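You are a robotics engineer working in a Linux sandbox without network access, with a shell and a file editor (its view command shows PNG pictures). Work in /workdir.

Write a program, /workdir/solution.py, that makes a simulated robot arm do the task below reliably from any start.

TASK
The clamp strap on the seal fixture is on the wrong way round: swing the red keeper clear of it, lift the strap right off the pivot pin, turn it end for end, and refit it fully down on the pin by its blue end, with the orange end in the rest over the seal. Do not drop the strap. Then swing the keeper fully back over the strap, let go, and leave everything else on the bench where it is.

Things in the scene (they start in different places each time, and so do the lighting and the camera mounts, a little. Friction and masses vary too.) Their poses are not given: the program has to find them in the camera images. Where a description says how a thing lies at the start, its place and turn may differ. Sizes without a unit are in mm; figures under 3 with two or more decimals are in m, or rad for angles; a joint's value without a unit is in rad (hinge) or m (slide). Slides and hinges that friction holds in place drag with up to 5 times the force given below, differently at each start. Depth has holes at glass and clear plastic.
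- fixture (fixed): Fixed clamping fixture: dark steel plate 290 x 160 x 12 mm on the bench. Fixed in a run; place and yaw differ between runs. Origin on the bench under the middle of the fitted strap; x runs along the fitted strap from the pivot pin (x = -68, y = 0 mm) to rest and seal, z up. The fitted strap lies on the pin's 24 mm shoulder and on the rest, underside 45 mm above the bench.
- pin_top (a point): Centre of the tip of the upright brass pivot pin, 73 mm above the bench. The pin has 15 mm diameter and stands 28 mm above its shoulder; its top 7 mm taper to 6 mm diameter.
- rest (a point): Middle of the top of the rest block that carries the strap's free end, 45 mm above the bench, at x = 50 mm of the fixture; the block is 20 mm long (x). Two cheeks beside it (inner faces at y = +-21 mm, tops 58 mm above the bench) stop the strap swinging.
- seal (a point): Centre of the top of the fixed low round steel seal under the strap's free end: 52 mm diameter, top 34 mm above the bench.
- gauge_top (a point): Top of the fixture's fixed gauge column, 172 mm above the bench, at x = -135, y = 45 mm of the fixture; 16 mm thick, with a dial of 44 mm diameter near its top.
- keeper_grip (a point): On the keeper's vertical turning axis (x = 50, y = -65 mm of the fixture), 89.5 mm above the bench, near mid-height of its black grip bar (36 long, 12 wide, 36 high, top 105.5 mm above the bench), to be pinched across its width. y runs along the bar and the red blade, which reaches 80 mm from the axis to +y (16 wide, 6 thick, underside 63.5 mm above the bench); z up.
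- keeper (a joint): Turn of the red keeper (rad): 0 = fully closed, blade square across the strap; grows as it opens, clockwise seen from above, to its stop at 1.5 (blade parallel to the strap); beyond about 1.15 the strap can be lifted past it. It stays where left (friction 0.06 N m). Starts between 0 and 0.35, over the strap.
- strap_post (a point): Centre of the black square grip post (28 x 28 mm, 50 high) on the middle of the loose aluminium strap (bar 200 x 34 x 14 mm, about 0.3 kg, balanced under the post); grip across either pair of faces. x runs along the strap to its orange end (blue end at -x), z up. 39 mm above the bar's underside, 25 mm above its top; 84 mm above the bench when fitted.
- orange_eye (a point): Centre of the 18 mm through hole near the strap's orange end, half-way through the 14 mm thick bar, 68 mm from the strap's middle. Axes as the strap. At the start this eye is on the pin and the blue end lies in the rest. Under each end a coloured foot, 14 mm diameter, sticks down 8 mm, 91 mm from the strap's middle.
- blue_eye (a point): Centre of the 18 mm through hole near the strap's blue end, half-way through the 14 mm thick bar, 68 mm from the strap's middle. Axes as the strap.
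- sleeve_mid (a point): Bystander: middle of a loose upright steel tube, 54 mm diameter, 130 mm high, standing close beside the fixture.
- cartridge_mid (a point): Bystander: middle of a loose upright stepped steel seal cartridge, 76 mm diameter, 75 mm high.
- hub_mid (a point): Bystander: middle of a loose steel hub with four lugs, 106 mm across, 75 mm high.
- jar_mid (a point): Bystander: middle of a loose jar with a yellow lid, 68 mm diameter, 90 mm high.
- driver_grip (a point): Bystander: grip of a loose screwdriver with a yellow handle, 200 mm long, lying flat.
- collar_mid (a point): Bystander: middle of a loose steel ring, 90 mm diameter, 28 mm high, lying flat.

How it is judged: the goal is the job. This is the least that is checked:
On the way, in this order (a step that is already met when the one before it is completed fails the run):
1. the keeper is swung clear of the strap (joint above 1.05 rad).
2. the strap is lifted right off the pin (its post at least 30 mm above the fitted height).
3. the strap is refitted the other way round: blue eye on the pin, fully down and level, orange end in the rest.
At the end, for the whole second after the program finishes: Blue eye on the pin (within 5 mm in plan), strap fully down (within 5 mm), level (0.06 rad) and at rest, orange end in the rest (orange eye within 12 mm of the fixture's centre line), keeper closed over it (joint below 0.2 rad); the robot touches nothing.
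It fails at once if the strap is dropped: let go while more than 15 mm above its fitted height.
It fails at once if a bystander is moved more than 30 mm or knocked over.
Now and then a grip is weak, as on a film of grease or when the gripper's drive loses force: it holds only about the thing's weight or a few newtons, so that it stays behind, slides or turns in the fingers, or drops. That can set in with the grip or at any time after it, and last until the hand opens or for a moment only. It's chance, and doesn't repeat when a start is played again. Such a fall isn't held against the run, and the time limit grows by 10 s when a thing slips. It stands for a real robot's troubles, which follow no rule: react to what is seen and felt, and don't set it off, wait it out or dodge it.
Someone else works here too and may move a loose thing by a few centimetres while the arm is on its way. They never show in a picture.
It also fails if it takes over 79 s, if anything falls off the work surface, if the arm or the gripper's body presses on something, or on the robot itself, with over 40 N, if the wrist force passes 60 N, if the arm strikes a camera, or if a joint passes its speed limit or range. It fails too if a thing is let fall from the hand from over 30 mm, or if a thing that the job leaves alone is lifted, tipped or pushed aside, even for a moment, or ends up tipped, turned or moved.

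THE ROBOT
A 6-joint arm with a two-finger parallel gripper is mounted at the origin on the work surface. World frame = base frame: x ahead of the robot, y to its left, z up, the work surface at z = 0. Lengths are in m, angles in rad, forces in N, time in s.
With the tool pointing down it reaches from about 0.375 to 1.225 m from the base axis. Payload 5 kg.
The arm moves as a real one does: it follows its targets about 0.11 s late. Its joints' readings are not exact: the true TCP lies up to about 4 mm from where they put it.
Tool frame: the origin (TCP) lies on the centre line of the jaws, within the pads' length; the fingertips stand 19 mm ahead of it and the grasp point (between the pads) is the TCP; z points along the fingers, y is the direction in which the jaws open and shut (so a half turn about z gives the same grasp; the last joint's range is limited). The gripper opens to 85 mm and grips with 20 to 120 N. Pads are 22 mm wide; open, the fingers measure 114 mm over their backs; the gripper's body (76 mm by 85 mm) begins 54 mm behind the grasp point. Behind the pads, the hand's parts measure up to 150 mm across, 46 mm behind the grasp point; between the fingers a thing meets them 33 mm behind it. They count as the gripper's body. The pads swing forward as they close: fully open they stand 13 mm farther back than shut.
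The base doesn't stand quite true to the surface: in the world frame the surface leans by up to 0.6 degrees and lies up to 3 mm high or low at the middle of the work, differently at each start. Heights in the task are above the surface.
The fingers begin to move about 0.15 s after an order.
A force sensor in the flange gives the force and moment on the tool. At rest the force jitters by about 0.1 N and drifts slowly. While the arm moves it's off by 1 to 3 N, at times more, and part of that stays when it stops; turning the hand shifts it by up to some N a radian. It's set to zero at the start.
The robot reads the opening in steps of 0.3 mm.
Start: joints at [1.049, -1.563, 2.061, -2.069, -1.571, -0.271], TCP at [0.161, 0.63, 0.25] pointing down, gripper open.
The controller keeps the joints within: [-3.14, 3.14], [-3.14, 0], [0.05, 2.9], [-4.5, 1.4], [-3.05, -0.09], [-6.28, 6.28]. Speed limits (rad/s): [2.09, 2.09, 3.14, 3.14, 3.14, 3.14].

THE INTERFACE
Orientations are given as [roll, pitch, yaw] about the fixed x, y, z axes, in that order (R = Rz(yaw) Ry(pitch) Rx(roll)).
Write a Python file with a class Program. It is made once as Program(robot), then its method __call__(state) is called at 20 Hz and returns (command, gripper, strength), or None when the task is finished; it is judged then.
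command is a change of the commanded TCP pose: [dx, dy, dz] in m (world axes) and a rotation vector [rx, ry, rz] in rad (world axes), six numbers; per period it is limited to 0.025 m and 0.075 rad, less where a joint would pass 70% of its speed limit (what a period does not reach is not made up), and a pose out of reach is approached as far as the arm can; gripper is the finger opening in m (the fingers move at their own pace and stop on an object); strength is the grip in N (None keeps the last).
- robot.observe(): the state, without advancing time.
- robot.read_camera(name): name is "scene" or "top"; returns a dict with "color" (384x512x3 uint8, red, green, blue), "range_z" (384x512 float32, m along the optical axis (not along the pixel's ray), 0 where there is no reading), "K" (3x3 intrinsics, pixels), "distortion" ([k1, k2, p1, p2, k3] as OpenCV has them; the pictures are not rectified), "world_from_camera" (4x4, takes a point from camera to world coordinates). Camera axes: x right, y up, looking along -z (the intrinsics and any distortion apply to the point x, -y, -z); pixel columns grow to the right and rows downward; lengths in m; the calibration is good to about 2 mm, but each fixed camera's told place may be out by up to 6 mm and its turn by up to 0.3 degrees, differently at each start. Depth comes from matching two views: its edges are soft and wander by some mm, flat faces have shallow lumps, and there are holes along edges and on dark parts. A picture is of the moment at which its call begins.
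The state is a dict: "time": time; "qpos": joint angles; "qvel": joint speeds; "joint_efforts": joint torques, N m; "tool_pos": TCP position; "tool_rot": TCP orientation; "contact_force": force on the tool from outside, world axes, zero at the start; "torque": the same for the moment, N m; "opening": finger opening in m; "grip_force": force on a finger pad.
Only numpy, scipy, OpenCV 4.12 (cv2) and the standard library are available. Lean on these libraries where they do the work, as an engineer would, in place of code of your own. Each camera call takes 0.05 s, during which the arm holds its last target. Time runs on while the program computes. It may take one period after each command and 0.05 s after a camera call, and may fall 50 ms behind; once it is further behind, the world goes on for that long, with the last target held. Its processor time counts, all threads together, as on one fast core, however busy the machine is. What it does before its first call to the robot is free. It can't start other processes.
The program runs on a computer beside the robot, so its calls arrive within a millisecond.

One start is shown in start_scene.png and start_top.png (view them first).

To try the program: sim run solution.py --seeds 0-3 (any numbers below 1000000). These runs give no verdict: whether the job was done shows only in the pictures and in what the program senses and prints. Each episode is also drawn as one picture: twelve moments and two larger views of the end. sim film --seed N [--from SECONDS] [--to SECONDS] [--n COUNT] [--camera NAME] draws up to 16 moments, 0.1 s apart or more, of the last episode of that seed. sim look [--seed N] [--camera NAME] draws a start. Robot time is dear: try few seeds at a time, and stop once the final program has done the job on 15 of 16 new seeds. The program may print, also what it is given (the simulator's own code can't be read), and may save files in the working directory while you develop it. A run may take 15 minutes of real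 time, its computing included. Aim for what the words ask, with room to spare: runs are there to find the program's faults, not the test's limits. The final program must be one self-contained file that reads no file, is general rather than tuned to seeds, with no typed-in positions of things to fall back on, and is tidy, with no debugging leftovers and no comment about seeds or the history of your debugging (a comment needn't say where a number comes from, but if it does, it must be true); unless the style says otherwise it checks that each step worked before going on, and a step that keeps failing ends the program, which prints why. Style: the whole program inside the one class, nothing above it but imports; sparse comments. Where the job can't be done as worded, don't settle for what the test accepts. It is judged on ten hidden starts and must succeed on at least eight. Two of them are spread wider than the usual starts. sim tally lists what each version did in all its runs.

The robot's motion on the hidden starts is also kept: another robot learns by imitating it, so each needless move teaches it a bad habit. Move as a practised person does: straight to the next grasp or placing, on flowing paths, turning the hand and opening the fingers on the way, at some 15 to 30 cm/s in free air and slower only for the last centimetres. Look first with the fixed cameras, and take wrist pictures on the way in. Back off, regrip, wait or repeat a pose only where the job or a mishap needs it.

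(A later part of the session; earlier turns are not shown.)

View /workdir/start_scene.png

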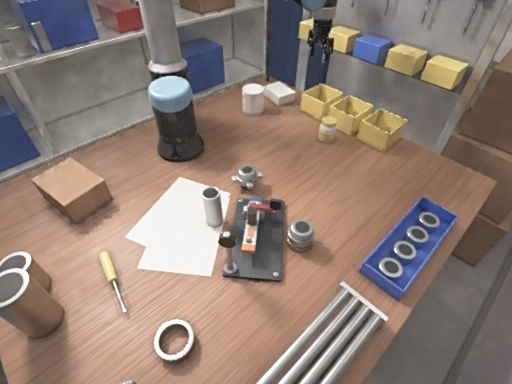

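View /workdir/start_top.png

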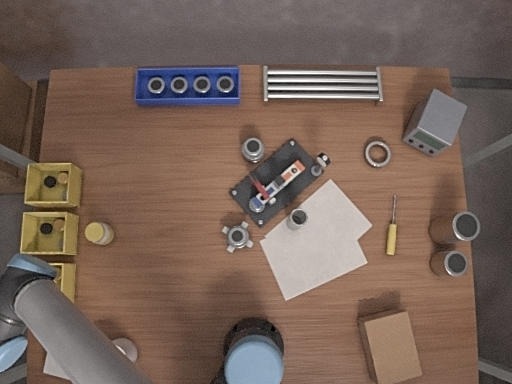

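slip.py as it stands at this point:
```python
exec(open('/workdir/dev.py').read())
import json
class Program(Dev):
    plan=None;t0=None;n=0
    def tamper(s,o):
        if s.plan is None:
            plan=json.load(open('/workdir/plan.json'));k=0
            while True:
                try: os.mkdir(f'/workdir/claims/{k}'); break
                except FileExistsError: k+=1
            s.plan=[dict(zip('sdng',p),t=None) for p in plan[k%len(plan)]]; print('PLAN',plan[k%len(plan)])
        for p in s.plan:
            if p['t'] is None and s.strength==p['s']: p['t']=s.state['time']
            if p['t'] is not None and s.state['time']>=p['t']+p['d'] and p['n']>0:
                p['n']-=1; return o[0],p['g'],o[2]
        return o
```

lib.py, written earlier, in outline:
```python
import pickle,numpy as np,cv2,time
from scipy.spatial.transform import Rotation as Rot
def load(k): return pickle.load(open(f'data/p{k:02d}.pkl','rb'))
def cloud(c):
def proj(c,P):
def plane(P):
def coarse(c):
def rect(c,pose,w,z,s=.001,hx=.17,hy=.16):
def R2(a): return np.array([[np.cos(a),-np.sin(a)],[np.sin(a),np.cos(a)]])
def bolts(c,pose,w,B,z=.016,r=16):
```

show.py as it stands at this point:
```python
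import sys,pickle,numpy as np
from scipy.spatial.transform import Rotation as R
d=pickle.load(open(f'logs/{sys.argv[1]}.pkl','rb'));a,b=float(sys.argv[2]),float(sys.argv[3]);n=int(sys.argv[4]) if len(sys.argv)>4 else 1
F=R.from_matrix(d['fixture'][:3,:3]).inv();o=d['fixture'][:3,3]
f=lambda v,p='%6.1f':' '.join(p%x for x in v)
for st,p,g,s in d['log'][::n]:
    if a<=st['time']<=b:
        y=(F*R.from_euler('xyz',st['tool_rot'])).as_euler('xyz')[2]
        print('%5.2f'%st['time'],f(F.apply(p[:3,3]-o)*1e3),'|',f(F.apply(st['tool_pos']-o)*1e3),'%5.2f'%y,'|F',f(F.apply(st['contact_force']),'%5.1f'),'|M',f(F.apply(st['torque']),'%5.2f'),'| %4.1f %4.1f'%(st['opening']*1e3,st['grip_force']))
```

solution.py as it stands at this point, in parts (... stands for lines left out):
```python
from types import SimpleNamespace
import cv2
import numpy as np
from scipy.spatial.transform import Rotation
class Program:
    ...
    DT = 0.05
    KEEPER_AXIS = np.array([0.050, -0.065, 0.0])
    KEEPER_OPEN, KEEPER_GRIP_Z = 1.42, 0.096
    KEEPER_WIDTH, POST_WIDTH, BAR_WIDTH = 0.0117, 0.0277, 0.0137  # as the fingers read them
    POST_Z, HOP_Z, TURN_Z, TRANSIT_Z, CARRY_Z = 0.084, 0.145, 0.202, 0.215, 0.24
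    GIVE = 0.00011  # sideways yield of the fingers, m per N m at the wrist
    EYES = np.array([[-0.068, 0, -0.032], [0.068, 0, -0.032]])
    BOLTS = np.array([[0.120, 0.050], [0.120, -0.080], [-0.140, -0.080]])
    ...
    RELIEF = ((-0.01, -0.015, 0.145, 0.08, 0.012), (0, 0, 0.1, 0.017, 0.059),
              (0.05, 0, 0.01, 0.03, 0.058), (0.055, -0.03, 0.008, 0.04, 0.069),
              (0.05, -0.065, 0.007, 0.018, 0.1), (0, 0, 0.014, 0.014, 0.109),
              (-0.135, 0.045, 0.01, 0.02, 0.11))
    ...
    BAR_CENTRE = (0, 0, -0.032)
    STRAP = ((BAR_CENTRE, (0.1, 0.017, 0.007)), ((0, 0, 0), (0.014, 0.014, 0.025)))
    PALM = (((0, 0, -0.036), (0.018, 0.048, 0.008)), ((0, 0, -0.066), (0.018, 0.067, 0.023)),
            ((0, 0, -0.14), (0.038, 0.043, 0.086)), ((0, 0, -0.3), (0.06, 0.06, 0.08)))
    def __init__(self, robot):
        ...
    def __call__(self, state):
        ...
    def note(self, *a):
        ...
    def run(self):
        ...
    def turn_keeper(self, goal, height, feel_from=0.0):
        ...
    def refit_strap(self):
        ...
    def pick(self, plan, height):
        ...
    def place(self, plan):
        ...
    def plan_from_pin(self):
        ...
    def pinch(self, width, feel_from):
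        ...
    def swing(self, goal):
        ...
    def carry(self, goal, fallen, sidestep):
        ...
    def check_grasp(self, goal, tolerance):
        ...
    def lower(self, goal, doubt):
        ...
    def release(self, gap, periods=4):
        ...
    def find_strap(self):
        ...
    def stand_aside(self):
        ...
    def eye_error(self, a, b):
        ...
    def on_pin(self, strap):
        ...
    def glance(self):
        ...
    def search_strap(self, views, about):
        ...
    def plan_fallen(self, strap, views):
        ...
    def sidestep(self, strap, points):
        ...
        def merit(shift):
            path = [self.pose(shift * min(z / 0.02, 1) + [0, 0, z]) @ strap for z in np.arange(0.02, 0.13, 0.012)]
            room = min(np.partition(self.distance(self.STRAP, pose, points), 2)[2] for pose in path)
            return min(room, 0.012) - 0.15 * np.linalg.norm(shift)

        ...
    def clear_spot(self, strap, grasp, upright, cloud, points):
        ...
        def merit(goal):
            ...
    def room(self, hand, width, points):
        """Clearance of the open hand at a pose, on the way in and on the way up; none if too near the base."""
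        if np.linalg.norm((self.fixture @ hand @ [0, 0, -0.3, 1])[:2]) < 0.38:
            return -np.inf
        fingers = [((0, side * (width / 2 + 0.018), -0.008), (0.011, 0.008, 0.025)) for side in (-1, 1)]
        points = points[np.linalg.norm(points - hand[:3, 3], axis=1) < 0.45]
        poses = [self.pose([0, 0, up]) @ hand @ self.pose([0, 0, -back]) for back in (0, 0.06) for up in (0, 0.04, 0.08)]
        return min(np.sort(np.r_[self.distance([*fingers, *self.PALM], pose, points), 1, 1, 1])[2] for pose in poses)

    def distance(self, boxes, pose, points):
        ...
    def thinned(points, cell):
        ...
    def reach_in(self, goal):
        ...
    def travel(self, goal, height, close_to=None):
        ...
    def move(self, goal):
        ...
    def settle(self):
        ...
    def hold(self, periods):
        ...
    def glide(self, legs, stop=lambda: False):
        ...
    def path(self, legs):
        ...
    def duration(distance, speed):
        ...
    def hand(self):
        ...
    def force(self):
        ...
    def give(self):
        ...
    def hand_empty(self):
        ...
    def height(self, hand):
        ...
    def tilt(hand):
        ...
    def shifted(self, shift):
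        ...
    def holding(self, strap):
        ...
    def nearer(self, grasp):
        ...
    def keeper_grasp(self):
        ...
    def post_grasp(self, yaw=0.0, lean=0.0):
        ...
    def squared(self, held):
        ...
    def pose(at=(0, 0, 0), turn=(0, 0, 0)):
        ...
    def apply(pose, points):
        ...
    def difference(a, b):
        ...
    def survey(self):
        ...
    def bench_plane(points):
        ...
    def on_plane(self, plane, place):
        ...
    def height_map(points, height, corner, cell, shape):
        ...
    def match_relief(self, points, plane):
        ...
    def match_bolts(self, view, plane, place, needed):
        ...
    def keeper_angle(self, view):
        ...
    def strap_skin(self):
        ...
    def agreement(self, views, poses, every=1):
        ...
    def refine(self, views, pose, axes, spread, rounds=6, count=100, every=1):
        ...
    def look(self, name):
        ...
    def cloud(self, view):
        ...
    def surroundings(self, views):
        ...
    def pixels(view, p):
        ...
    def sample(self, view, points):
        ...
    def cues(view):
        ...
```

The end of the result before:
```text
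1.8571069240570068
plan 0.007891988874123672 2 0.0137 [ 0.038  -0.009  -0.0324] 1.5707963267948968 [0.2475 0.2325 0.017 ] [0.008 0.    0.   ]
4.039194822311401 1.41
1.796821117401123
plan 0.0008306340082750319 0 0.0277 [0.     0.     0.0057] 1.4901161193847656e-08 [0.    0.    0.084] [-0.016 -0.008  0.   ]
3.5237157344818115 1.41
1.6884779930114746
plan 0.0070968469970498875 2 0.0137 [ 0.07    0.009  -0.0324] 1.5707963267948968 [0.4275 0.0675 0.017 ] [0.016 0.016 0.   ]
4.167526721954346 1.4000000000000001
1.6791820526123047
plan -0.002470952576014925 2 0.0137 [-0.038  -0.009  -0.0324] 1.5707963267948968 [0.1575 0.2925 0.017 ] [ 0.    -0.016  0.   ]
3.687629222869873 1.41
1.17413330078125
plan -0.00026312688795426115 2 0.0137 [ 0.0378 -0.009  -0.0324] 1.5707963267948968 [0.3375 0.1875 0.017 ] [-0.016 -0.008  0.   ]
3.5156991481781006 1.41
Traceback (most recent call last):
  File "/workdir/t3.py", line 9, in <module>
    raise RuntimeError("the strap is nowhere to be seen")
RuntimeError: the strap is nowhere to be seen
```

```bash
cd /workdir; rm -rf claims/*; echo '[[[50,0.4,8,0.022],[32,1.3,6,0.031]],[[32,1.0,6,0.031]],[[32,1.6,6,0.031]],[[32,2.1,6,0.031]]]' > plan.json
sim run slip.py --seeds 14-17 | grep -v -e bolts -e survey -e options
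```

```text
seed 14: ran (30.89 s, 0.84 s of it while the program computed)
  peaks (forces smoothed over 0.04 s; joint_speed as a share of its limit): {'wrist_N': 18.45, 'joint_speed': 0.49}
  printed:
    tag 93483_8730
    PLAN [[32, 1.6, 6, 0.031]]
    6.00 swung 1.4185631191653607 [-0.0004  0.0006]
    The strap is not in the hand; looking for it.
    9.80 glance [0.47156405448913574, 0.2779009938240051] (array([ 0.0009, -0.0029, -0.0296]), array([-0.    , -0.147 , -0.0056]))
    12.35 search [-0.0006  0.0002  0.0534] [-0.0524 -0.0533 -1.7107] (1.1143934726715088, 1.1171640157699585, 1.1239516735076904)
    12.35 plan 0.020153933709824188 0 0.0277 [ 0.     -0.      0.0057] 0.0 [0.    0.    0.084] [ 0.    -0.008  0.   ]
    21.59 grasp (array([-0.    , -0.0037,  0.    ]), array([ 0.1184, -0.    ,  0.0001])) 0.00026918360854812643 0.5238121747970581 [0.4834]
    23.84 seated 0.0005235952606145749 16.79042853837367
    25.09 glance [0.7789672613143921, 0.3463051915168762] (array([ 0.0035, -0.0015,  0.0001]), array([ 0.    ,  0.0305, -0.014 ]))
    28.89 swung 0.001436478313288303 [-0.0005  0.0006]
    Done: strap refitted, keeper closed.
seed 15: stopped at 29.96 s: the program stopped with an error, or used up its computing time (29.96 s, 1.21 s of it while the program computed)
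  peaks (forces smoothed over 0.04 s; joint_speed as a share of its limit): {'wrist_N': 25.63, 'joint_speed': 0.44}
  printed:
    Traceback (most recent call last):
      File "<string>", line 16, in __call__
      File "<string>", line 50, in __call__
      File "<string>", line 68, in run
      File "<string>", line 96, in refit_strap
      File "<string>", line 298, in find_strap
      File "<string>", line 387, in plan_fallen
      File "<string>", line 400, in sidestep
      File "<string>", line 397, in merit
      File "<string>", line 397, in <genexpr>
    IndexError: index 2 is out of bounds for axis 0 with size 0
    tag 91570_8729
    PLAN [[32, 1.0, 6, 0.031]]
    5.57 swung 1.4180481992716434 [-0.0004  0.0043]
    The strap is not in the hand; looking for it.
    8.77 glance [-0.014996588230133057, -0.15862621366977692] (array([-0.0032, -0.0086, -0.0229]), array([ 0.    , -0.164 ,  0.0043]))
    11.42 search [0.0531 0.078  0.0194] [ 1.7634 -0.0184 -3.0752] (0.861222505569458, 0.8684098720550537, 0.8640288710594177)
    11.42 plan 0.01229535006313117 2 0.0137 [ 0.0542  0.009  -0.0324] 1.5707963267948968 [-0.2175 -0.2625  0.017 ] [ 0.    -0.008  0.   ]
    21.11 grasp (array([ 0.0007,  0.0011, -0.0067]), array([-0.0975,  0.0563,  0.    ])) 0.01439896846209091 0.32793065905570984 [0.1903]
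    The strap sits 14 mm off in the hand; correcting.
    24.36 seated 0.0011681976716405352 6.847271210604789
    25.61 glance [-0.14932236075401306, -0.17485451698303223] (array([ 0.0137, -0.004 , -0.0146]), array([-0.    , -0.0509, -0.0386]))
    29.86 search [-0.2195 -0.2598  0.0131] [ 1.6344  0.0004 -2.1016] (0.9251427054405212, 0.9258751273155212, 0.9136977791786194)
seed 16: stopped at 32.58 s: the program stopped with an error, or used up its computing time (32.58 s, 1.43 s of it while the program computed)
  peaks (forces smoothed over 0.04 s; joint_speed as a share of its limit): {'wrist_N': 30.46, 'joint_speed': 0.45}
  printed:
    Traceback (most recent call last):
      File "<string>", line 16, in __call__
      File "<string>", line 50, in __call__
      File "<string>", line 68, in run
      File "<string>", line 96, in refit_strap
      File "<string>", line 298, in find_strap
      File "<string>", line 387, in plan_fallen
      File "<string>", line 400, in sidestep
      File "<string>", line 397, in merit
      File "<string>", line 397, in <genexpr>
    IndexError: index 2 is out of bounds for axis 0 with size 0
    tag 68486_8729
    PLAN [[50, 0.4, 8, 0.022], [32, 1.3, 6, 0.031]]
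    The keeper is not held firmly; gripping it again.
    8.58 swung 1.418587086590449 [0.0057 0.0026]
    The strap is not in the hand; looking for it.
    12.13 glance [0.23392736911773682, 0.2489369809627533] (array([ 0.0022,  0.0042, -0.016 ]), array([ 0.1015, -0.    ,  3.1143]))
    14.83 search [-0.0445  0.0275  0.0226] [ 1.7082 -0.0027 -2.3477] (0.9380310773849487, 0.9314315915107727, 0.9307542443275452)
    14.83 plan 0.004540464335121678 2 0.0137 [-0.038   0.009  -0.0324] 1.5707963267948968 [0.3075 0.2025 0.017 ] [0.008 0.    0.   ]
    24.73 grasp (array([-0.    , -0.0047, -0.0027]), array([-0.0014, -0.    ,  0.    ])) 0.005461073988396213 0.5148624181747437 [0.4638]
    The strap sits 5 mm off in the hand; correcting.
    28.38 seated -0.005058905418182111 31.92153787070187
    29.63 glance [-0.09801990538835526, -0.03117039054632187] (array([ 0.0026,  0.0022, -0.0161]), array([-0.0963, -0.    , -3.1197]))
    32.48 search [0.308  0.2007 0.0133] [ 1.5915 -0.0003 -1.5709] (0.8753253221511841, 0.879323157568558, 0.882412684887639)
seed 17: stopped at 32.22 s: the program stopped with an error, or used up its computing time (32.22 s, 1.38 s of it while the program computed)
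  peaks (forces smoothed over 0.04 s; joint_speed as a share of its limit): {'wrist_N': 27.46, 'joint_speed': 0.45}
  printed:
    Traceback (most recent call last):
      File "<string>", line 16, in __call__
      File "<string>", line 50, in __call__
      File "<string>", line 68, in run
      File "<string>", line 96, in refit_strap
      File "<string>", line 298, in find_strap
      File "<string>", line 387, in plan_fallen
      File "<string>", line 400, in sidestep
      File "<string>", line 397, in merit
      File "<string>", line 397, in <genexpr>
    ValueError: kth(=2) out of bounds (2)
    tag 92417_8730
    PLAN [[32, 2.1, 6, 0.031]]
    6.52 swung 1.4187063097892259 [-0.0003 -0.0034]
    The strap is not in the hand; looking for it.
    10.82 glance [0.26336100697517395, 0.18390028178691864] (array([ 0.0022, -0.0023, -0.0293]), array([ 0.    , -0.1049,  0.0211]))
    13.47 search [-0.037  -0.036   0.0311] [ 1.454  -0.0023 -0.9705] (0.8388317227363586, 0.8405716419219971, 0.8503538966178894)
    13.47 plan 0.001118547208662106 2 0.0137 [ 0.038   0.009  -0.0324] 1.5707963267948968 [0.3225 0.1875 0.017 ] [-0.008  0.     0.   ]
    24.93 grasp (array([ 0.0007, -0.0013, -0.0004]), array([-0.0126, -0.0073, -0.    ])) 0.002010491440056964 0.5614829063415527 [0.5476]
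    28.02 seated -0.001720702313654815 15.22452413231393
    29.27 glance [-0.06371987611055374, -0.02133040316402912] (array([-0.0006, -0.001 , -0.0143]), array([ 0.0933, -0.    ,  3.1225]))
    32.12 search [0.3219 0.1821 0.0131] [ 1.603  -0.0001  2.0994] (0.845326218151208, 0.8391630094745923, 0.8451653029857482)
seed 14 drawn, picture: /workdir/pics/film_39_14.png
seed 15 drawn, picture: /workdir/pics/film_39_15.png
seed 16 drawn, picture: /workdir/pics/film_39_16.png
seed 17 drawn, picture: /workdir/pics/film_39_17.png
4 run
```

```bash
cd /workdir; python3 - <<'E'
s=open('solution.py').read()
def sub(a,b):
    global s
    assert s.count(a)==1,(a,s.count(a));s=s.replace(a,b)
sub('''            room = min(np.partition(self.distance(self.STRAP, pose, points), 2)[2] for pose in path)
            return min(room, 0.012) -''','''            return min(self.clearance(self.STRAP, path, points), 0.012) -''')
sub('''        return min(np.sort(np.r_[self.distance([*fingers, *self.PALM], pose, points), 1, 1, 1])[2] for pose in poses)
''','''        return self.clearance([*fingers, *self.PALM], poses, points)

    def clearance(self, boxes, poses, points):
        """Least distance from the boxes to the points over all poses, passing over two stray points."""
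        return min(np.partition(np.r_[self.distance(boxes, pose, points), 1, 1, 1], 2)[2] for pose in poses)
''')
open('solution.py','w').write(s)
E
rm -rf claims/*; echo '[[[32,1.3,6,0.031]],[[32,1.1,6,0.031]],[[32,2.1,6,0.031]]]' > plan.json
sim run slip.py --seeds 15-17 | grep -v -e bolts -e survey -e options
```

```text
seed 15: stopped at 79.00 s: out of time (79.0 s, 4.21 s of it while the program computed)
  peaks (forces smoothed over 0.04 s; joint_speed as a share of its limit): {'wrist_N': 32.17, 'joint_speed': 0.59}
  printed:
    tag 91570_8829
    PLAN [[32, 1.3, 6, 0.031]]
    5.56 swung 1.4180476739316041 [-0.0004  0.0043]
    The strap is not in the hand; looking for it.
    9.11 glance [0.10708290338516235, 0.0569889172911644] (array([-0.0004, -0.0108, -0.0141]), array([ 0.    , -0.0874,  0.0223]))
    11.81 search [-0.0952 -0.0241  0.0392] [-0.0315  0.0094  2.466 ] (0.4839295446872711, 0.48359358310699463, 0.607122540473938)
    11.81 plan -0.004860889754337495 0 0.0277 [-0.     -0.      0.0053] 0.1499999999999988 [0.    0.    0.084] [-0.016 -0.016  0.   ]
    The strap is not in the hand; looking for it.
    18.82 glance [0.05625253915786743, 0.09500881284475327] (array([ 0.0015, -0.0058, -0.0161]), array([ 0.0637, -0.    , -3.0623]))
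    21.87 search [-0.0844 -0.043   0.0385] [0.0164 0.0159 2.6004] (0.5980515480041504, 0.622535228729248, 0.657845139503479)
    21.87 plan 0.006566559625091253 0 0.0277 [-0.      0.      0.0052] 1.4901161193847656e-08 [0.    0.    0.084] [-0.016  0.     0.   ]
    The strap is not in the hand; looking for it.
    28.93 glance [0.11242653429508209, 0.09781784564256668] (array([-0.0079, -0.0096, -0.0149]), array([ 0.    , -0.0176,  0.1554]))
    31.98 search [-0.0646 -0.0278  0.021 ] [-1.7907  0.0032  1.7386] (0.8017013669013977, 0.780561089515686, 0.7950558662414551)
    31.98 plan 0.005324973646980327 2 0.0137 [ 0.07   -0.009  -0.0324] 1.5707963267948968 [-0.2175 -0.2625  0.017 ] [0. 0. 0.]
    41.13 grasp (array([0.    , 0.0045, 0.0005]), array([ 0.0163, -0.    , -0.    ])) 0.00473883118641597 0.7615985870361328 [0.6858]
    The strap sits 5 mm off in the hand; correcting.
    44.18 seated 0.0014619478590725604 8.661427867317837
    45.43 glance [-0.1360272616147995, -0.08532081544399261] (array([ 0.0046, -0.0069, -0.024 ]), array([ 0.2345, -0.    , -2.9112]))
    49.13 search [-0.2182 -0.2622  0.0131] [-1.6098 -0.0004  1.5586] (0.9819431468033889, 0.9895538091659546, 0.9875741004943848)
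    49.13 plan 0.1231395875897735 0 0.0277 [ 0.     -0.009   0.0046] 0.5999999999999995 [0.    0.    0.084] [0. 0. 0.]
    61.96 grasp (array([-0.    ,  0.0103, -0.0078]), array([-0.3548, -0.    ,  0.0001])) 0.00584763588332266 0.7837648987770081 [0.5203]
    The strap sits 6 mm off in the hand; correcting.
    65.41 unseated 0.008219555205355108 23
    65.41 glance [0.15481504797935486, 0.0936494991183281] (array([ 0.0019, -0.0012,  0.0054]), array([-0.    , -0.0533, -0.058 ]))
    The strap is not down; lifting it to try again.
    67.61 grasp (array([-0.    ,  0.0001, -0.0042]), array([-0.004, -0.   ,  0.   ])) 0.004217258297535231 0.22650636732578278 [0.1621]
    70.46 unseated 0.007814638263176474 24
    70.46 glance [0.1405821591615677, 0.09855179488658905] (array([0.0032, 0.0007, 0.0052]), array([-0.    , -0.0614, -0.0134]))
    The strap is not down; lifting it to try again.
    72.66 grasp (array([-0.    , -0.0035, -0.0029]), array([ 0.0546,  0.    , -0.    ])) 0.0033276912217896997 0.27844199538230896 [0.2309]
    75.41 unseated 0.0076656746653316725 20
    75.41 glance [0.13041935861110687, 0.09785445779561996] (array([0.0037, 0.0022, 0.0018]), array([ 0.    , -0.0112,  0.0419]))
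    The strap is not down; lifting it to try again.
    77.61 grasp (array([-0.    ,  0.0007, -0.0031]), array([-0.0078, -0.    ,  0.    ])) 0.003113847235595444 0.23184294998645782 [0.1961]
seed 16: ran (63.05 s, 2.45 s of it while the program computed)
  peaks (forces smoothed over 0.04 s; joint_speed as a share of its limit): {'wrist_N': 20.38, 'joint_speed': 0.52}
  printed:
    tag 68486_8830
    PLAN [[32, 1.1, 6, 0.031]]
    6.45 swung 1.4188547769409015 [0.0057 0.0026]
    The strap is not in the hand; looking for it.
    9.75 glance [0.20964357256889343, 0.21665212512016296] (array([ 0.0023,  0.0036, -0.0161]), array([-0.1267, -0.    , -3.1353]))
    12.40 search [-0.0493  0.0297  0.0233] [ 1.7139 -0.0063 -2.3394] (0.9172000288963318, 0.9145297408103943, 0.9191729426383972)
    12.40 plan 0.009035694555323076 2 0.0137 [ 0.0701  0.009  -0.0324] 1.5707963267948968 [0.2925 0.1875 0.017 ] [ 0.008 -0.008  0.   ]
    22.91 grasp (array([-0.    ,  0.0019,  0.0003]), array([ 0.0154,  0.    , -0.    ])) 0.002348827995389946 0.601664662361145 [0.5704]
    The strap sits 2 mm off in the hand; correcting.
    26.11 seated -0.0006443326398056861 11.86601542906166
    27.36 glance [-0.12337948381900787, -0.06026467680931091] (array([ 0.0006,  0.005 , -0.0151]), array([-0.1008, -0.    , -3.123 ]))
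    30.21 search [0.2967 0.1854 0.0138] [1.5996 0.0009 1.561 ] (0.816791296005249, 0.8237411379814148, 0.8284910321235657)
    30.21 plan 0.05267453132915162 0 0.0277 [-0.      0.009   0.0046] 0.6 [0.    0.    0.084] [0. 0. 0.]
    The strap is not in the hand; looking for it.
    37.59 glance [0.0059341746382415295, 0.006828899495303631] (array([ 0.0041,  0.0037, -0.0165]), array([0.0923, 0.    , 3.1327]))
    40.49 search [0.2966 0.1837 0.0135] [1.6194 0.0062 1.5539] (0.7961352467536926, 0.7967395782470703, 0.8051936626434326)
    40.49 plan 0.053707768491201374 0 0.0277 [-0.0001  0.009   0.0046] 0.6000000000000001 [0.    0.    0.084] [0. 0. 0.]
    51.95 grasp (array([ 0.    ,  0.0018, -0.0043]), array([0.1236, 0.    , 0.    ])) 0.006995618063896839 0.7538125514984131 [0.4672]
    The strap sits 7 mm off in the hand; correcting.
    55.30 seated 0.0009565207503406398 11.216815644852852
    56.55 glance [1.0933253765106201, 0.5574710965156555] (array([0.0024, 0.0003, 0.0008]), array([ 0.    ,  0.0126, -0.0048]))
    61.05 swung 0.001460098861926662 [0.0057 0.0026]
    Done: strap refitted, keeper closed.
seed 17: ran (52.53 s, 2.18 s of it while the program computed)
  peaks (forces smoothed over 0.04 s; joint_speed as a share of its limit): {'wrist_N': 38.46, 'joint_speed': 0.45}
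  printed:
    tag 92417_8830
    PLAN [[32, 2.1, 6, 0.031]]
    6.40 swung 1.4187058042047054 [-0.0003 -0.0034]
    The strap is not in the hand; looking for it.
    10.70 glance [0.20882347226142883, 0.17984285950660706] (array([ 0.0071,  0.001 , -0.0245]), array([ 0.    , -0.03  , -0.0225]))
    13.35 search [-0.0397 -0.0381  0.0219] [ 1.7487 -0.0074 -1.0713] (0.8186721205711365, 0.8226262927055359, 0.8230407238006592)
    13.35 plan 0.0027037579098155677 2 0.0137 [ 0.0381  0.009  -0.0324] 1.5707963267948968 [0.3375 0.1725 0.017 ] [ 0.    -0.008  0.   ]
    23.64 grasp (array([-0.0035, -0.002 ,  0.0021]), array([-0.0125,  0.0216,  0.    ])) 0.005547203290517932 0.3828001022338867 [0.3261]
    The strap sits 6 mm off in the hand; correcting.
    26.89 seated -0.0002601909553646243 38.74540637905598
    28.14 glance [-0.045730940997600555, 0.03865792602300644] (array([ 0.0002,  0.0005, -0.0183]), array([-0.0107, -0.    ,  3.1307]))
    30.99 search [0.3357 0.1664 0.013 ] [1.6133 0.0011 0.5194] (0.8640165193821123, 0.8610011339187622, 0.8668798645105795)
    30.99 plan 0.07172423573460038 0 0.0277 [-0.      0.009   0.0046] 0.6 [0.    0.    0.084] [0. 0. 0.]
    42.43 grasp (array([ 0.    ,  0.0019, -0.    ]), array([-0.0044,  0.    , -0.    ])) 0.0017880012922075702 0.7985202074050903 [0.7553]
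    44.83 seated -0.0008703024133536925 13.527441849878098
    46.08 glance [0.9512772560119629, 0.6277417540550232] (array([ 0.0026, -0.0006, -0.0002]), array([0.    , 0.023 , 0.0024]))
    50.53 swung 0.0014276960809054273 [-0.0003 -0.0035]
    Done: strap refitted, keeper closed.
seed 15 drawn, picture: /workdir/pics/film_42_15.png
seed 16 drawn, picture: /workdir/pics/film_42_16.png
seed 17 drawn, picture: /workdir/pics/film_42_17.png
3 run
```

```bash
cd /workdir; python3 - <<'E'
from lib import *
rows=[]
for fn,sel in (('91570_8829',range(2,12)),('91570_8829',range(12,22)),('68486_8830',range(5,15))):
    d=pickle.load(open(f'logs/{fn}.pkl','rb'));r=[]
    for name,n,c,st in [d['views'][i] for i in sel if i<len(d['views'])]:
        x,y=proj(c,d['fixture'][:3,3]+[0,0,.05]).astype(int)
        im=cv2.resize(c['color'][y-60:y+60,x-60:x+60,::-1],None,fx=3,fy=3,interpolation=cv2.INTER_CUBIC);cv2.putText(im,name,(5,15),0,.5,(0,255,0));r.append(im)
    r+= [r[0]*0]*(10-len(r));rows+=[np.hstack(r[:5]),np.hstack(r[5:])]
cv2.imwrite('z.png',np.vstack(rows[:4]))
E
python3 show.py 68486_8830 34.6 37.0 1;echo; python3 show.py 91570_8829 54.5 57.5 2; python3 show.py 92417_8830 26.5 27.1
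```

View /workdir/z.png

```text
34.64  311.5  185.3   28.0 |  315.5  185.2   30.5  3.13 |F   6.5   2.9  -3.1 |M  0.05 -2.08 -0.21 | 47.6  0.0
34.69  310.2  185.3   27.2 |  314.2  185.2   29.7  3.13 |F   5.4   3.0  -2.5 |M  0.05 -2.08 -0.21 | 47.6  0.0
34.74  308.8  185.3   26.4 |  312.9  185.2   28.9  3.13 |F   5.3   3.2  -3.2 |M  0.05 -2.07 -0.20 | 47.6  0.0
34.79  307.5  185.3   25.6 |  311.6  185.3   28.0  3.13 |F   6.3   3.6  -2.9 |M  0.05 -2.08 -0.20 | 47.6  0.0
34.84  306.2  185.3   24.8 |  310.3  185.3   27.2  3.13 |F   5.7   4.1  -2.4 |M  0.05 -2.08 -0.22 | 47.6  0.0
34.89  304.9  185.3   24.0 |  309.0  185.3   26.4  3.13 |F   6.0   4.0  -2.3 |M  0.06 -2.08 -0.21 | 47.6  0.0
34.94  303.8  185.3   23.3 |  307.7  185.3   25.6  3.13 |F   5.9   3.3  -3.0 |M  0.05 -2.07 -0.20 | 47.6  0.0
34.99  302.8  185.3   22.7 |  306.4  185.3   24.8  3.13 |F   5.5   2.6  -3.5 |M  0.04 -2.07 -0.21 | 47.6  0.0
35.04  302.2  185.4   22.3 |  305.1  185.3   24.1  3.13 |F   5.1   2.8  -3.0 |M  0.03 -2.08 -0.20 | 47.6  0.0
35.09  301.8  185.4   22.0 |  304.0  185.3   23.4  3.13 |F   4.7   3.3  -3.0 |M  0.04 -2.07 -0.21 | 47.6  0.0
35.14  301.7  185.4   22.0 |  303.1  185.4   22.8  3.13 |F   5.2   3.1  -3.2 |M  0.04 -2.07 -0.21 | 47.6  0.0
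35.19  301.6  185.4   21.9 |  302.4  185.4   22.4  3.13 |F   6.3   3.1  -3.0 |M  0.05 -2.06 -0.21 | 47.6  0.0
35.24  301.6  185.4   21.9 |  302.0  185.4   22.2  3.13 |F   5.9   3.4  -2.8 |M  0.05 -2.08 -0.22 | 47.6  0.0
35.29  301.6  185.4   21.9 |  301.8  185.4   22.0  3.13 |F   6.0   3.7  -2.9 |M  0.05 -2.07 -0.21 | 47.6  0.0
35.34  301.6  185.4   21.9 |  301.7  185.4   22.0  3.13 |F   5.6   3.2  -2.5 |M  0.05 -2.06 -0.21 | 47.6  0.0
35.39  301.6  185.4   21.9 |  301.7  185.4   22.0  3.13 |F   5.7   3.4  -2.7 |M  0.04 -2.07 -0.21 | 47.6  0.0
35.44  301.6  185.4   21.9 |  301.6  185.4   21.9  3.13 |F   5.8   3.3  -2.6 |M  0.05 -2.07 -0.20 | 41.9  0.0
35.49  301.6  185.4   21.9 |  301.6  185.3   21.9  3.13 |F   5.4   3.2  -2.9 |M  0.05 -2.07 -0.21 | 34.5  0.0
35.54  301.6  185.4   22.0 |  301.6  185.4   21.9  3.13 |F   3.4   8.0   0.9 |M  0.67 -0.81 -0.81 | 27.7 27.9
35.59  301.6  185.4   22.3 |  301.6  185.4   22.0  3.13 |F   5.4   3.9  -0.8 |M  0.27 -1.60 -0.24 | 27.5 32.1
35.64  301.6  185.4   23.1 |  301.6  185.4   22.0  3.13 |F   5.3   3.4  -2.4 |M  0.20 -1.87 -0.14 | 27.5 32.0
35.69  301.6  185.4   24.5 |  301.6  185.4   22.1  3.13 |F   5.3   3.3  -5.6 |M  0.09 -2.73 -0.09 | 27.5 31.8
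35.74  301.6  185.4   26.6 |  301.6  185.4   22.5  3.13 |F   5.0   3.1  -4.0 |M  0.10 -2.32 -0.16 | 27.5 31.8
35.79  301.6  185.4   29.1 |  301.5  185.5   23.4  3.13 |F   5.1   3.0  -4.6 |M  0.11 -2.32 -0.17 | 27.5 31.4
35.84  301.6  185.4   31.9 |  301.5  185.5   24.8  3.13 |F   4.8   2.4  -4.6 |M  0.09 -2.24 -0.15 | 27.7 17.8
35.89  301.6  185.4   34.7 |  301.5  185.5   26.7  3.13 |F   5.2   3.2  -4.4 |M  0.10 -2.37 -0.19 | 27.7 16.1
35.94  301.6  185.4   37.3 |  301.5  185.5   29.1  3.13 |F   5.4   3.4  -4.2 |M  0.14 -2.36 -0.28 | 27.7 14.9
35.99  301.6  185.4   39.4 |  301.6  185.5   31.7  3.13 |F   5.0   4.0  -4.0 |M  0.15 -2.30 -0.32 | 27.7 13.5
36.04  301.6  185.4   41.6 |  301.6  185.5   34.3  3.13 |F   5.5   3.8  -4.3 |M  0.16 -2.28 -0.37 | 27.7 11.9
36.09  301.6  185.4   44.4 |  301.6  185.5   36.8  3.13 |F   5.6   3.7  -4.6 |M  0.16 -2.25 -0.39 | 27.7 10.2
36.14  301.6  185.4   48.1 |  301.6  185.5   39.1  3.13 |F   5.5   4.3  -5.1 |M  0.12 -2.30 -0.35 | 27.7 12.3
36.19  301.6  185.4   53.1 |  301.6  185.5   41.6  3.13 |F   4.5   3.9  -5.0 |M  0.05 -2.34 -0.24 | 27.5 15.3
36.24  301.6  185.4   59.1 |  301.6  185.5   44.6  3.13 |F   5.7   3.1  -5.5 |M  0.01 -2.37 -0.18 | 27.2 15.7
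36.29  301.6  185.4   65.8 |  301.5  185.5   48.5  3.13 |F   5.0   2.8  -4.9 |M  0.04 -2.39 -0.23 | 25.8 15.3
36.34  301.6  185.4   65.8 |  301.5  185.5   53.3  3.13 |F   5.3   2.1  -4.6 |M  0.03 -2.14 -0.20 | 18.2  0.0
36.39  301.6  185.4   65.8 |  301.6  185.4   58.9  3.13 |F   6.3   3.0  -3.3 |M  0.04 -1.93 -0.21 | 10.1  0.0
36.44  301.6  185.4   65.8 |  301.8  185.2   62.8  3.13 |F   5.4   3.3  -2.5 |M  0.02 -1.92 -0.18 |  1.9  0.0
36.49  301.6  185.4   65.8 |  301.8  185.2   64.7  3.13 |F   5.4   2.7  -2.8 |M  0.03 -1.99 -0.20 |  0.0  0.0
36.54  301.7  185.4   65.9 |  301.8  185.2   65.4  3.13 |F   5.5   3.5  -2.7 |M  0.03 -2.05 -0.20 |  6.0  0.0
36.59  302.5  185.3   66.3 |  301.7  185.3   65.7  3.13 |F   5.3   2.8  -3.6 |M  0.02 -2.08 -0.20 | 13.3  0.0
36.64  304.3  185.3   67.5 |  301.7  185.3   65.8  3.13 |F   6.0   2.9  -3.5 |M  0.02 -2.08 -0.20 | 20.9  0.0
36.69  307.5  185.3   69.4 |  302.1  185.4   66.1  3.13 |F   4.9   2.9  -3.9 |M  0.02 -2.09 -0.19 | 28.3  0.0
36.74  312.0  185.3   72.2 |  303.0  185.4   66.7  3.13 |F   4.8   3.6  -3.7 |M  0.03 -2.08 -0.20 | 35.9  0.0
36.79  317.7  185.2   75.7 |  304.9  185.4   67.8  3.13 |F   5.0   3.2  -3.1 |M  0.03 -2.08 -0.21 | 43.2  0.0
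36.84  324.0  185.1   79.6 |  308.1  185.4   69.8  3.13 |F   4.2   3.5  -4.0 |M  0.04 -2.06 -0.20 | 47.6  0.0
36.89  330.4  185.1   83.5 |  312.4  185.4   72.4  3.13 |F   3.9   4.0  -4.7 |M  0.04 -2.05 -0.20 | 47.6  0.0
36.94  336.8  185.0   87.4 |  317.8  185.3   75.7  3.13 |F   4.8   3.5  -4.6 |M  0.03 -2.06 -0.20 | 47.6  0.0
36.99  343.1  185.0   91.3 |  323.7  185.1   79.3  3.13 |F   5.0   4.4  -4.3 |M  0.03 -2.06 -0.20 | 47.6  0.0

54.56 -268.2 -261.6   49.1 | -273.5 -261.6   52.4 -0.01 |F  -1.7  -2.0   4.1 |M  0.13  1.72  0.03 | 47.6  0.0
54.66 -261.1 -261.7   44.7 | -270.5 -261.7   50.5 -0.01 |F  -1.5  -2.5   3.8 |M  0.13  1.72  0.03 | 47.6  0.0
54.76 -253.5 -261.8   40.1 | -264.7 -261.8   47.0 -0.01 |F  -2.2  -2.0   3.8 |M  0.11  1.71  0.03 | 47.6  0.0
54.86 -246.4 -261.8   35.7 | -257.6 -261.8   42.6 -0.01 |F  -1.4  -2.4   3.6 |M  0.12  1.72  0.04 | 47.6  0.0
54.96 -241.3 -261.9   32.6 | -250.3 -261.9   38.1 -0.01 |F  -1.0  -2.0   3.1 |M  0.12  1.72  0.03 | 47.6  0.0
55.06 -238.2 -261.9   30.7 | -244.2 -261.9   34.3 -0.01 |F  -1.9  -1.6   2.3 |M  0.12  1.71  0.04 | 47.6  0.0
55.16 -235.7 -262.0   29.1 | -240.0 -261.9   31.8 -0.01 |F  -1.8  -1.6   3.1 |M  0.13  1.72  0.04 | 47.6  0.0
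55.26 -233.0 -262.0   27.5 | -237.1 -261.9   30.0 -0.01 |F  -2.3  -2.0   2.9 |M  0.12  1.71  0.04 | 47.6  0.0
55.36 -230.4 -262.0   25.9 | -234.5 -262.0   28.4 -0.01 |F  -1.7  -1.7   3.6 |M  0.13  1.71  0.03 | 47.6  0.0
55.46 -227.8 -262.1   24.3 | -231.9 -262.0   26.8 -0.01 |F  -2.0  -1.9   2.7 |M  0.12  1.71  0.04 | 47.6  0.0
55.56 -225.4 -262.1   22.8 | -229.2 -262.0   25.2 -0.01 |F  -2.1  -1.9   3.5 |M  0.12  1.72  0.03 | 47.6  0.0
55.66 -223.8 -262.1   21.8 | -226.7 -262.1   23.6 -0.01 |F  -2.0  -1.9   2.7 |M  0.13  1.72  0.04 | 47.6  0.0
55.76 -223.2 -262.1   21.5 | -224.7 -262.1   22.3 -0.01 |F  -1.9  -1.9   3.1 |M  0.12  1.71  0.04 | 47.6  0.0
55.86 -223.2 -262.1   21.5 | -223.6 -262.1   21.7 -0.01 |F  -2.0  -1.8   3.0 |M  0.11  1.71  0.04 | 47.6  0.0
55.96 -223.2 -262.1   21.5 | -223.3 -262.1   21.5 -0.01 |F  -1.8  -1.5   2.9 |M  0.13  1.71  0.04 | 47.6  0.0
56.06 -223.2 -262.1   21.5 | -223.2 -262.1   21.5 -0.01 |F  -1.8  -1.5   2.8 |M  0.12  1.71  0.03 | 41.9  0.0
56.16 -223.2 -262.1   21.5 | -223.2 -262.2   21.5 -0.01 |F  -0.5  -1.2  10.5 |M  0.25  0.43  0.49 | 27.7 25.7
56.26 -223.2 -262.1   22.7 | -223.2 -262.2   21.6 -0.01 |F  -0.7  -2.5   4.0 |M  0.08  1.51 -0.12 | 27.7 33.0
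56.36 -223.2 -262.1   26.1 | -223.2 -262.0   22.0 -0.01 |F  -1.6  -1.3  -0.2 |M  0.14  2.54  0.04 | 27.7 32.6
56.46 -223.2 -262.1   31.5 | -223.3 -262.0   24.2 -0.01 |F  -2.0  -1.9  -0.8 |M  0.13  2.54  0.04 | 27.7 32.6
56.56 -223.2 -262.1   36.8 | -223.3 -262.0   28.5 -0.01 |F  -1.9  -2.2  -0.1 |M  0.12  2.51  0.02 | 27.7 32.6
56.66 -223.2 -262.1   41.2 | -223.3 -262.0   33.8 -0.01 |F  -1.4  -1.4   0.0 |M  0.12  2.46  0.02 | 27.7 32.6
56.76 -223.2 -262.1   47.7 | -223.2 -262.0   38.6 -0.01 |F  -0.6  -1.2  -0.2 |M  0.12  2.50  0.03 | 27.7 32.6
56.86 -223.2 -262.1   58.7 | -223.2 -262.0   44.1 -0.01 |F  -1.8  -2.0  -1.1 |M  0.13  2.58  0.03 | 27.7 32.6
56.96 -223.2 -262.1   72.2 | -223.3 -261.9   52.8 -0.01 |F  -1.6  -2.1  -1.1 |M  0.13  2.58  0.03 | 27.7 32.6
57.06 -223.2 -262.1   85.9 | -223.3 -262.0   64.9 -0.01 |F  -2.3  -1.6  -0.6 |M  0.12  2.51  0.03 | 27.7 32.6
57.16 -223.2 -262.1   99.5 | -223.3 -262.0   78.3 -0.01 |F  -1.5  -2.0  -0.9 |M  0.14  2.49  0.04 | 27.7 32.6
57.26 -223.2 -262.1  113.2 | -223.3 -262.1   91.9 -0.01 |F  -2.1  -0.7   0.3 |M  0.11  2.48  0.02 | 27.7 32.6
57.36 -223.2 -262.1  126.8 | -223.3 -262.1  105.5 -0.01 |F  -1.0  -2.1   0.0 |M  0.12  2.48  0.03 | 27.7 32.6
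57.46 -223.2 -262.1  140.5 | -223.3 -262.1  119.2 -0.01 |F  -0.8  -0.2  -1.2 |M  0.12  2.49  0.02 | 27.7 32.6
26.54  357.7  221.2   26.0 |  357.7  221.4   27.6  0.52 |F  -0.8   1.5  -0.8 |M -0.47  0.68 -0.03 | 13.3 32.1
26.59  357.7  221.2   25.5 |  357.7  221.4   27.0  0.52 |F  -0.2   1.4  -0.6 |M -0.47  0.68 -0.03 | 13.3 32.1
26.64  357.7  221.2   24.9 |  357.7  221.4   26.5  0.52 |F  -0.6   1.4  -0.7 |M -0.46  0.66 -0.03 | 13.3 32.1
26.69  357.7  221.2   24.4 |  357.7  221.4   25.9  0.52 |F  -0.1   1.5   1.1 |M -0.44  0.64 -0.03 | 13.3 32.2
26.74  357.7  221.2   23.8 |  357.7  221.3   25.4  0.52 |F   0.2   2.2   2.5 |M -0.41  0.61 -0.04 | 13.3 32.4
26.79  357.7  221.2   23.3 |  357.8  221.2   24.9  0.52 |F   0.3   2.0   3.3 |M -0.37  0.61 -0.04 | 13.3 32.6
26.84  357.7  221.2   24.6 |  357.9  221.0   24.6  0.52 |F  -4.6  12.1  37.5 |M  3.77 -0.60  0.80 | 13.3 37.2
26.89  357.7  221.2   24.6 |  358.0  220.6   24.6  0.52 |F  -3.7  13.2  43.3 |M  4.48 -1.20  0.76 | 13.3 38.3
26.94  357.7  221.2   24.6 |  358.0  220.5   24.7  0.52 |F   0.8   2.8  14.6 |M  0.45 -0.37 -0.20 | 13.3 34.2
26.99  357.7  221.2   24.6 |  357.9  220.7   24.8  0.52 |F   0.3   0.5   5.6 |M -0.54  0.38 -0.12 | 13.3 33.0
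27.04  357.7  221.2   24.6 |  357.8  220.8   24.8  0.52 |F  -0.3   0.2   4.5 |M -0.72  0.56 -0.08 | 13.3 32.8
27.09  357.7  221.2   24.7 |  357.8  221.0   24.7  0.52 |F  -1.0   1.3   1.5 |M -0.42  0.56 -0.02 | 19.3  0.0
```

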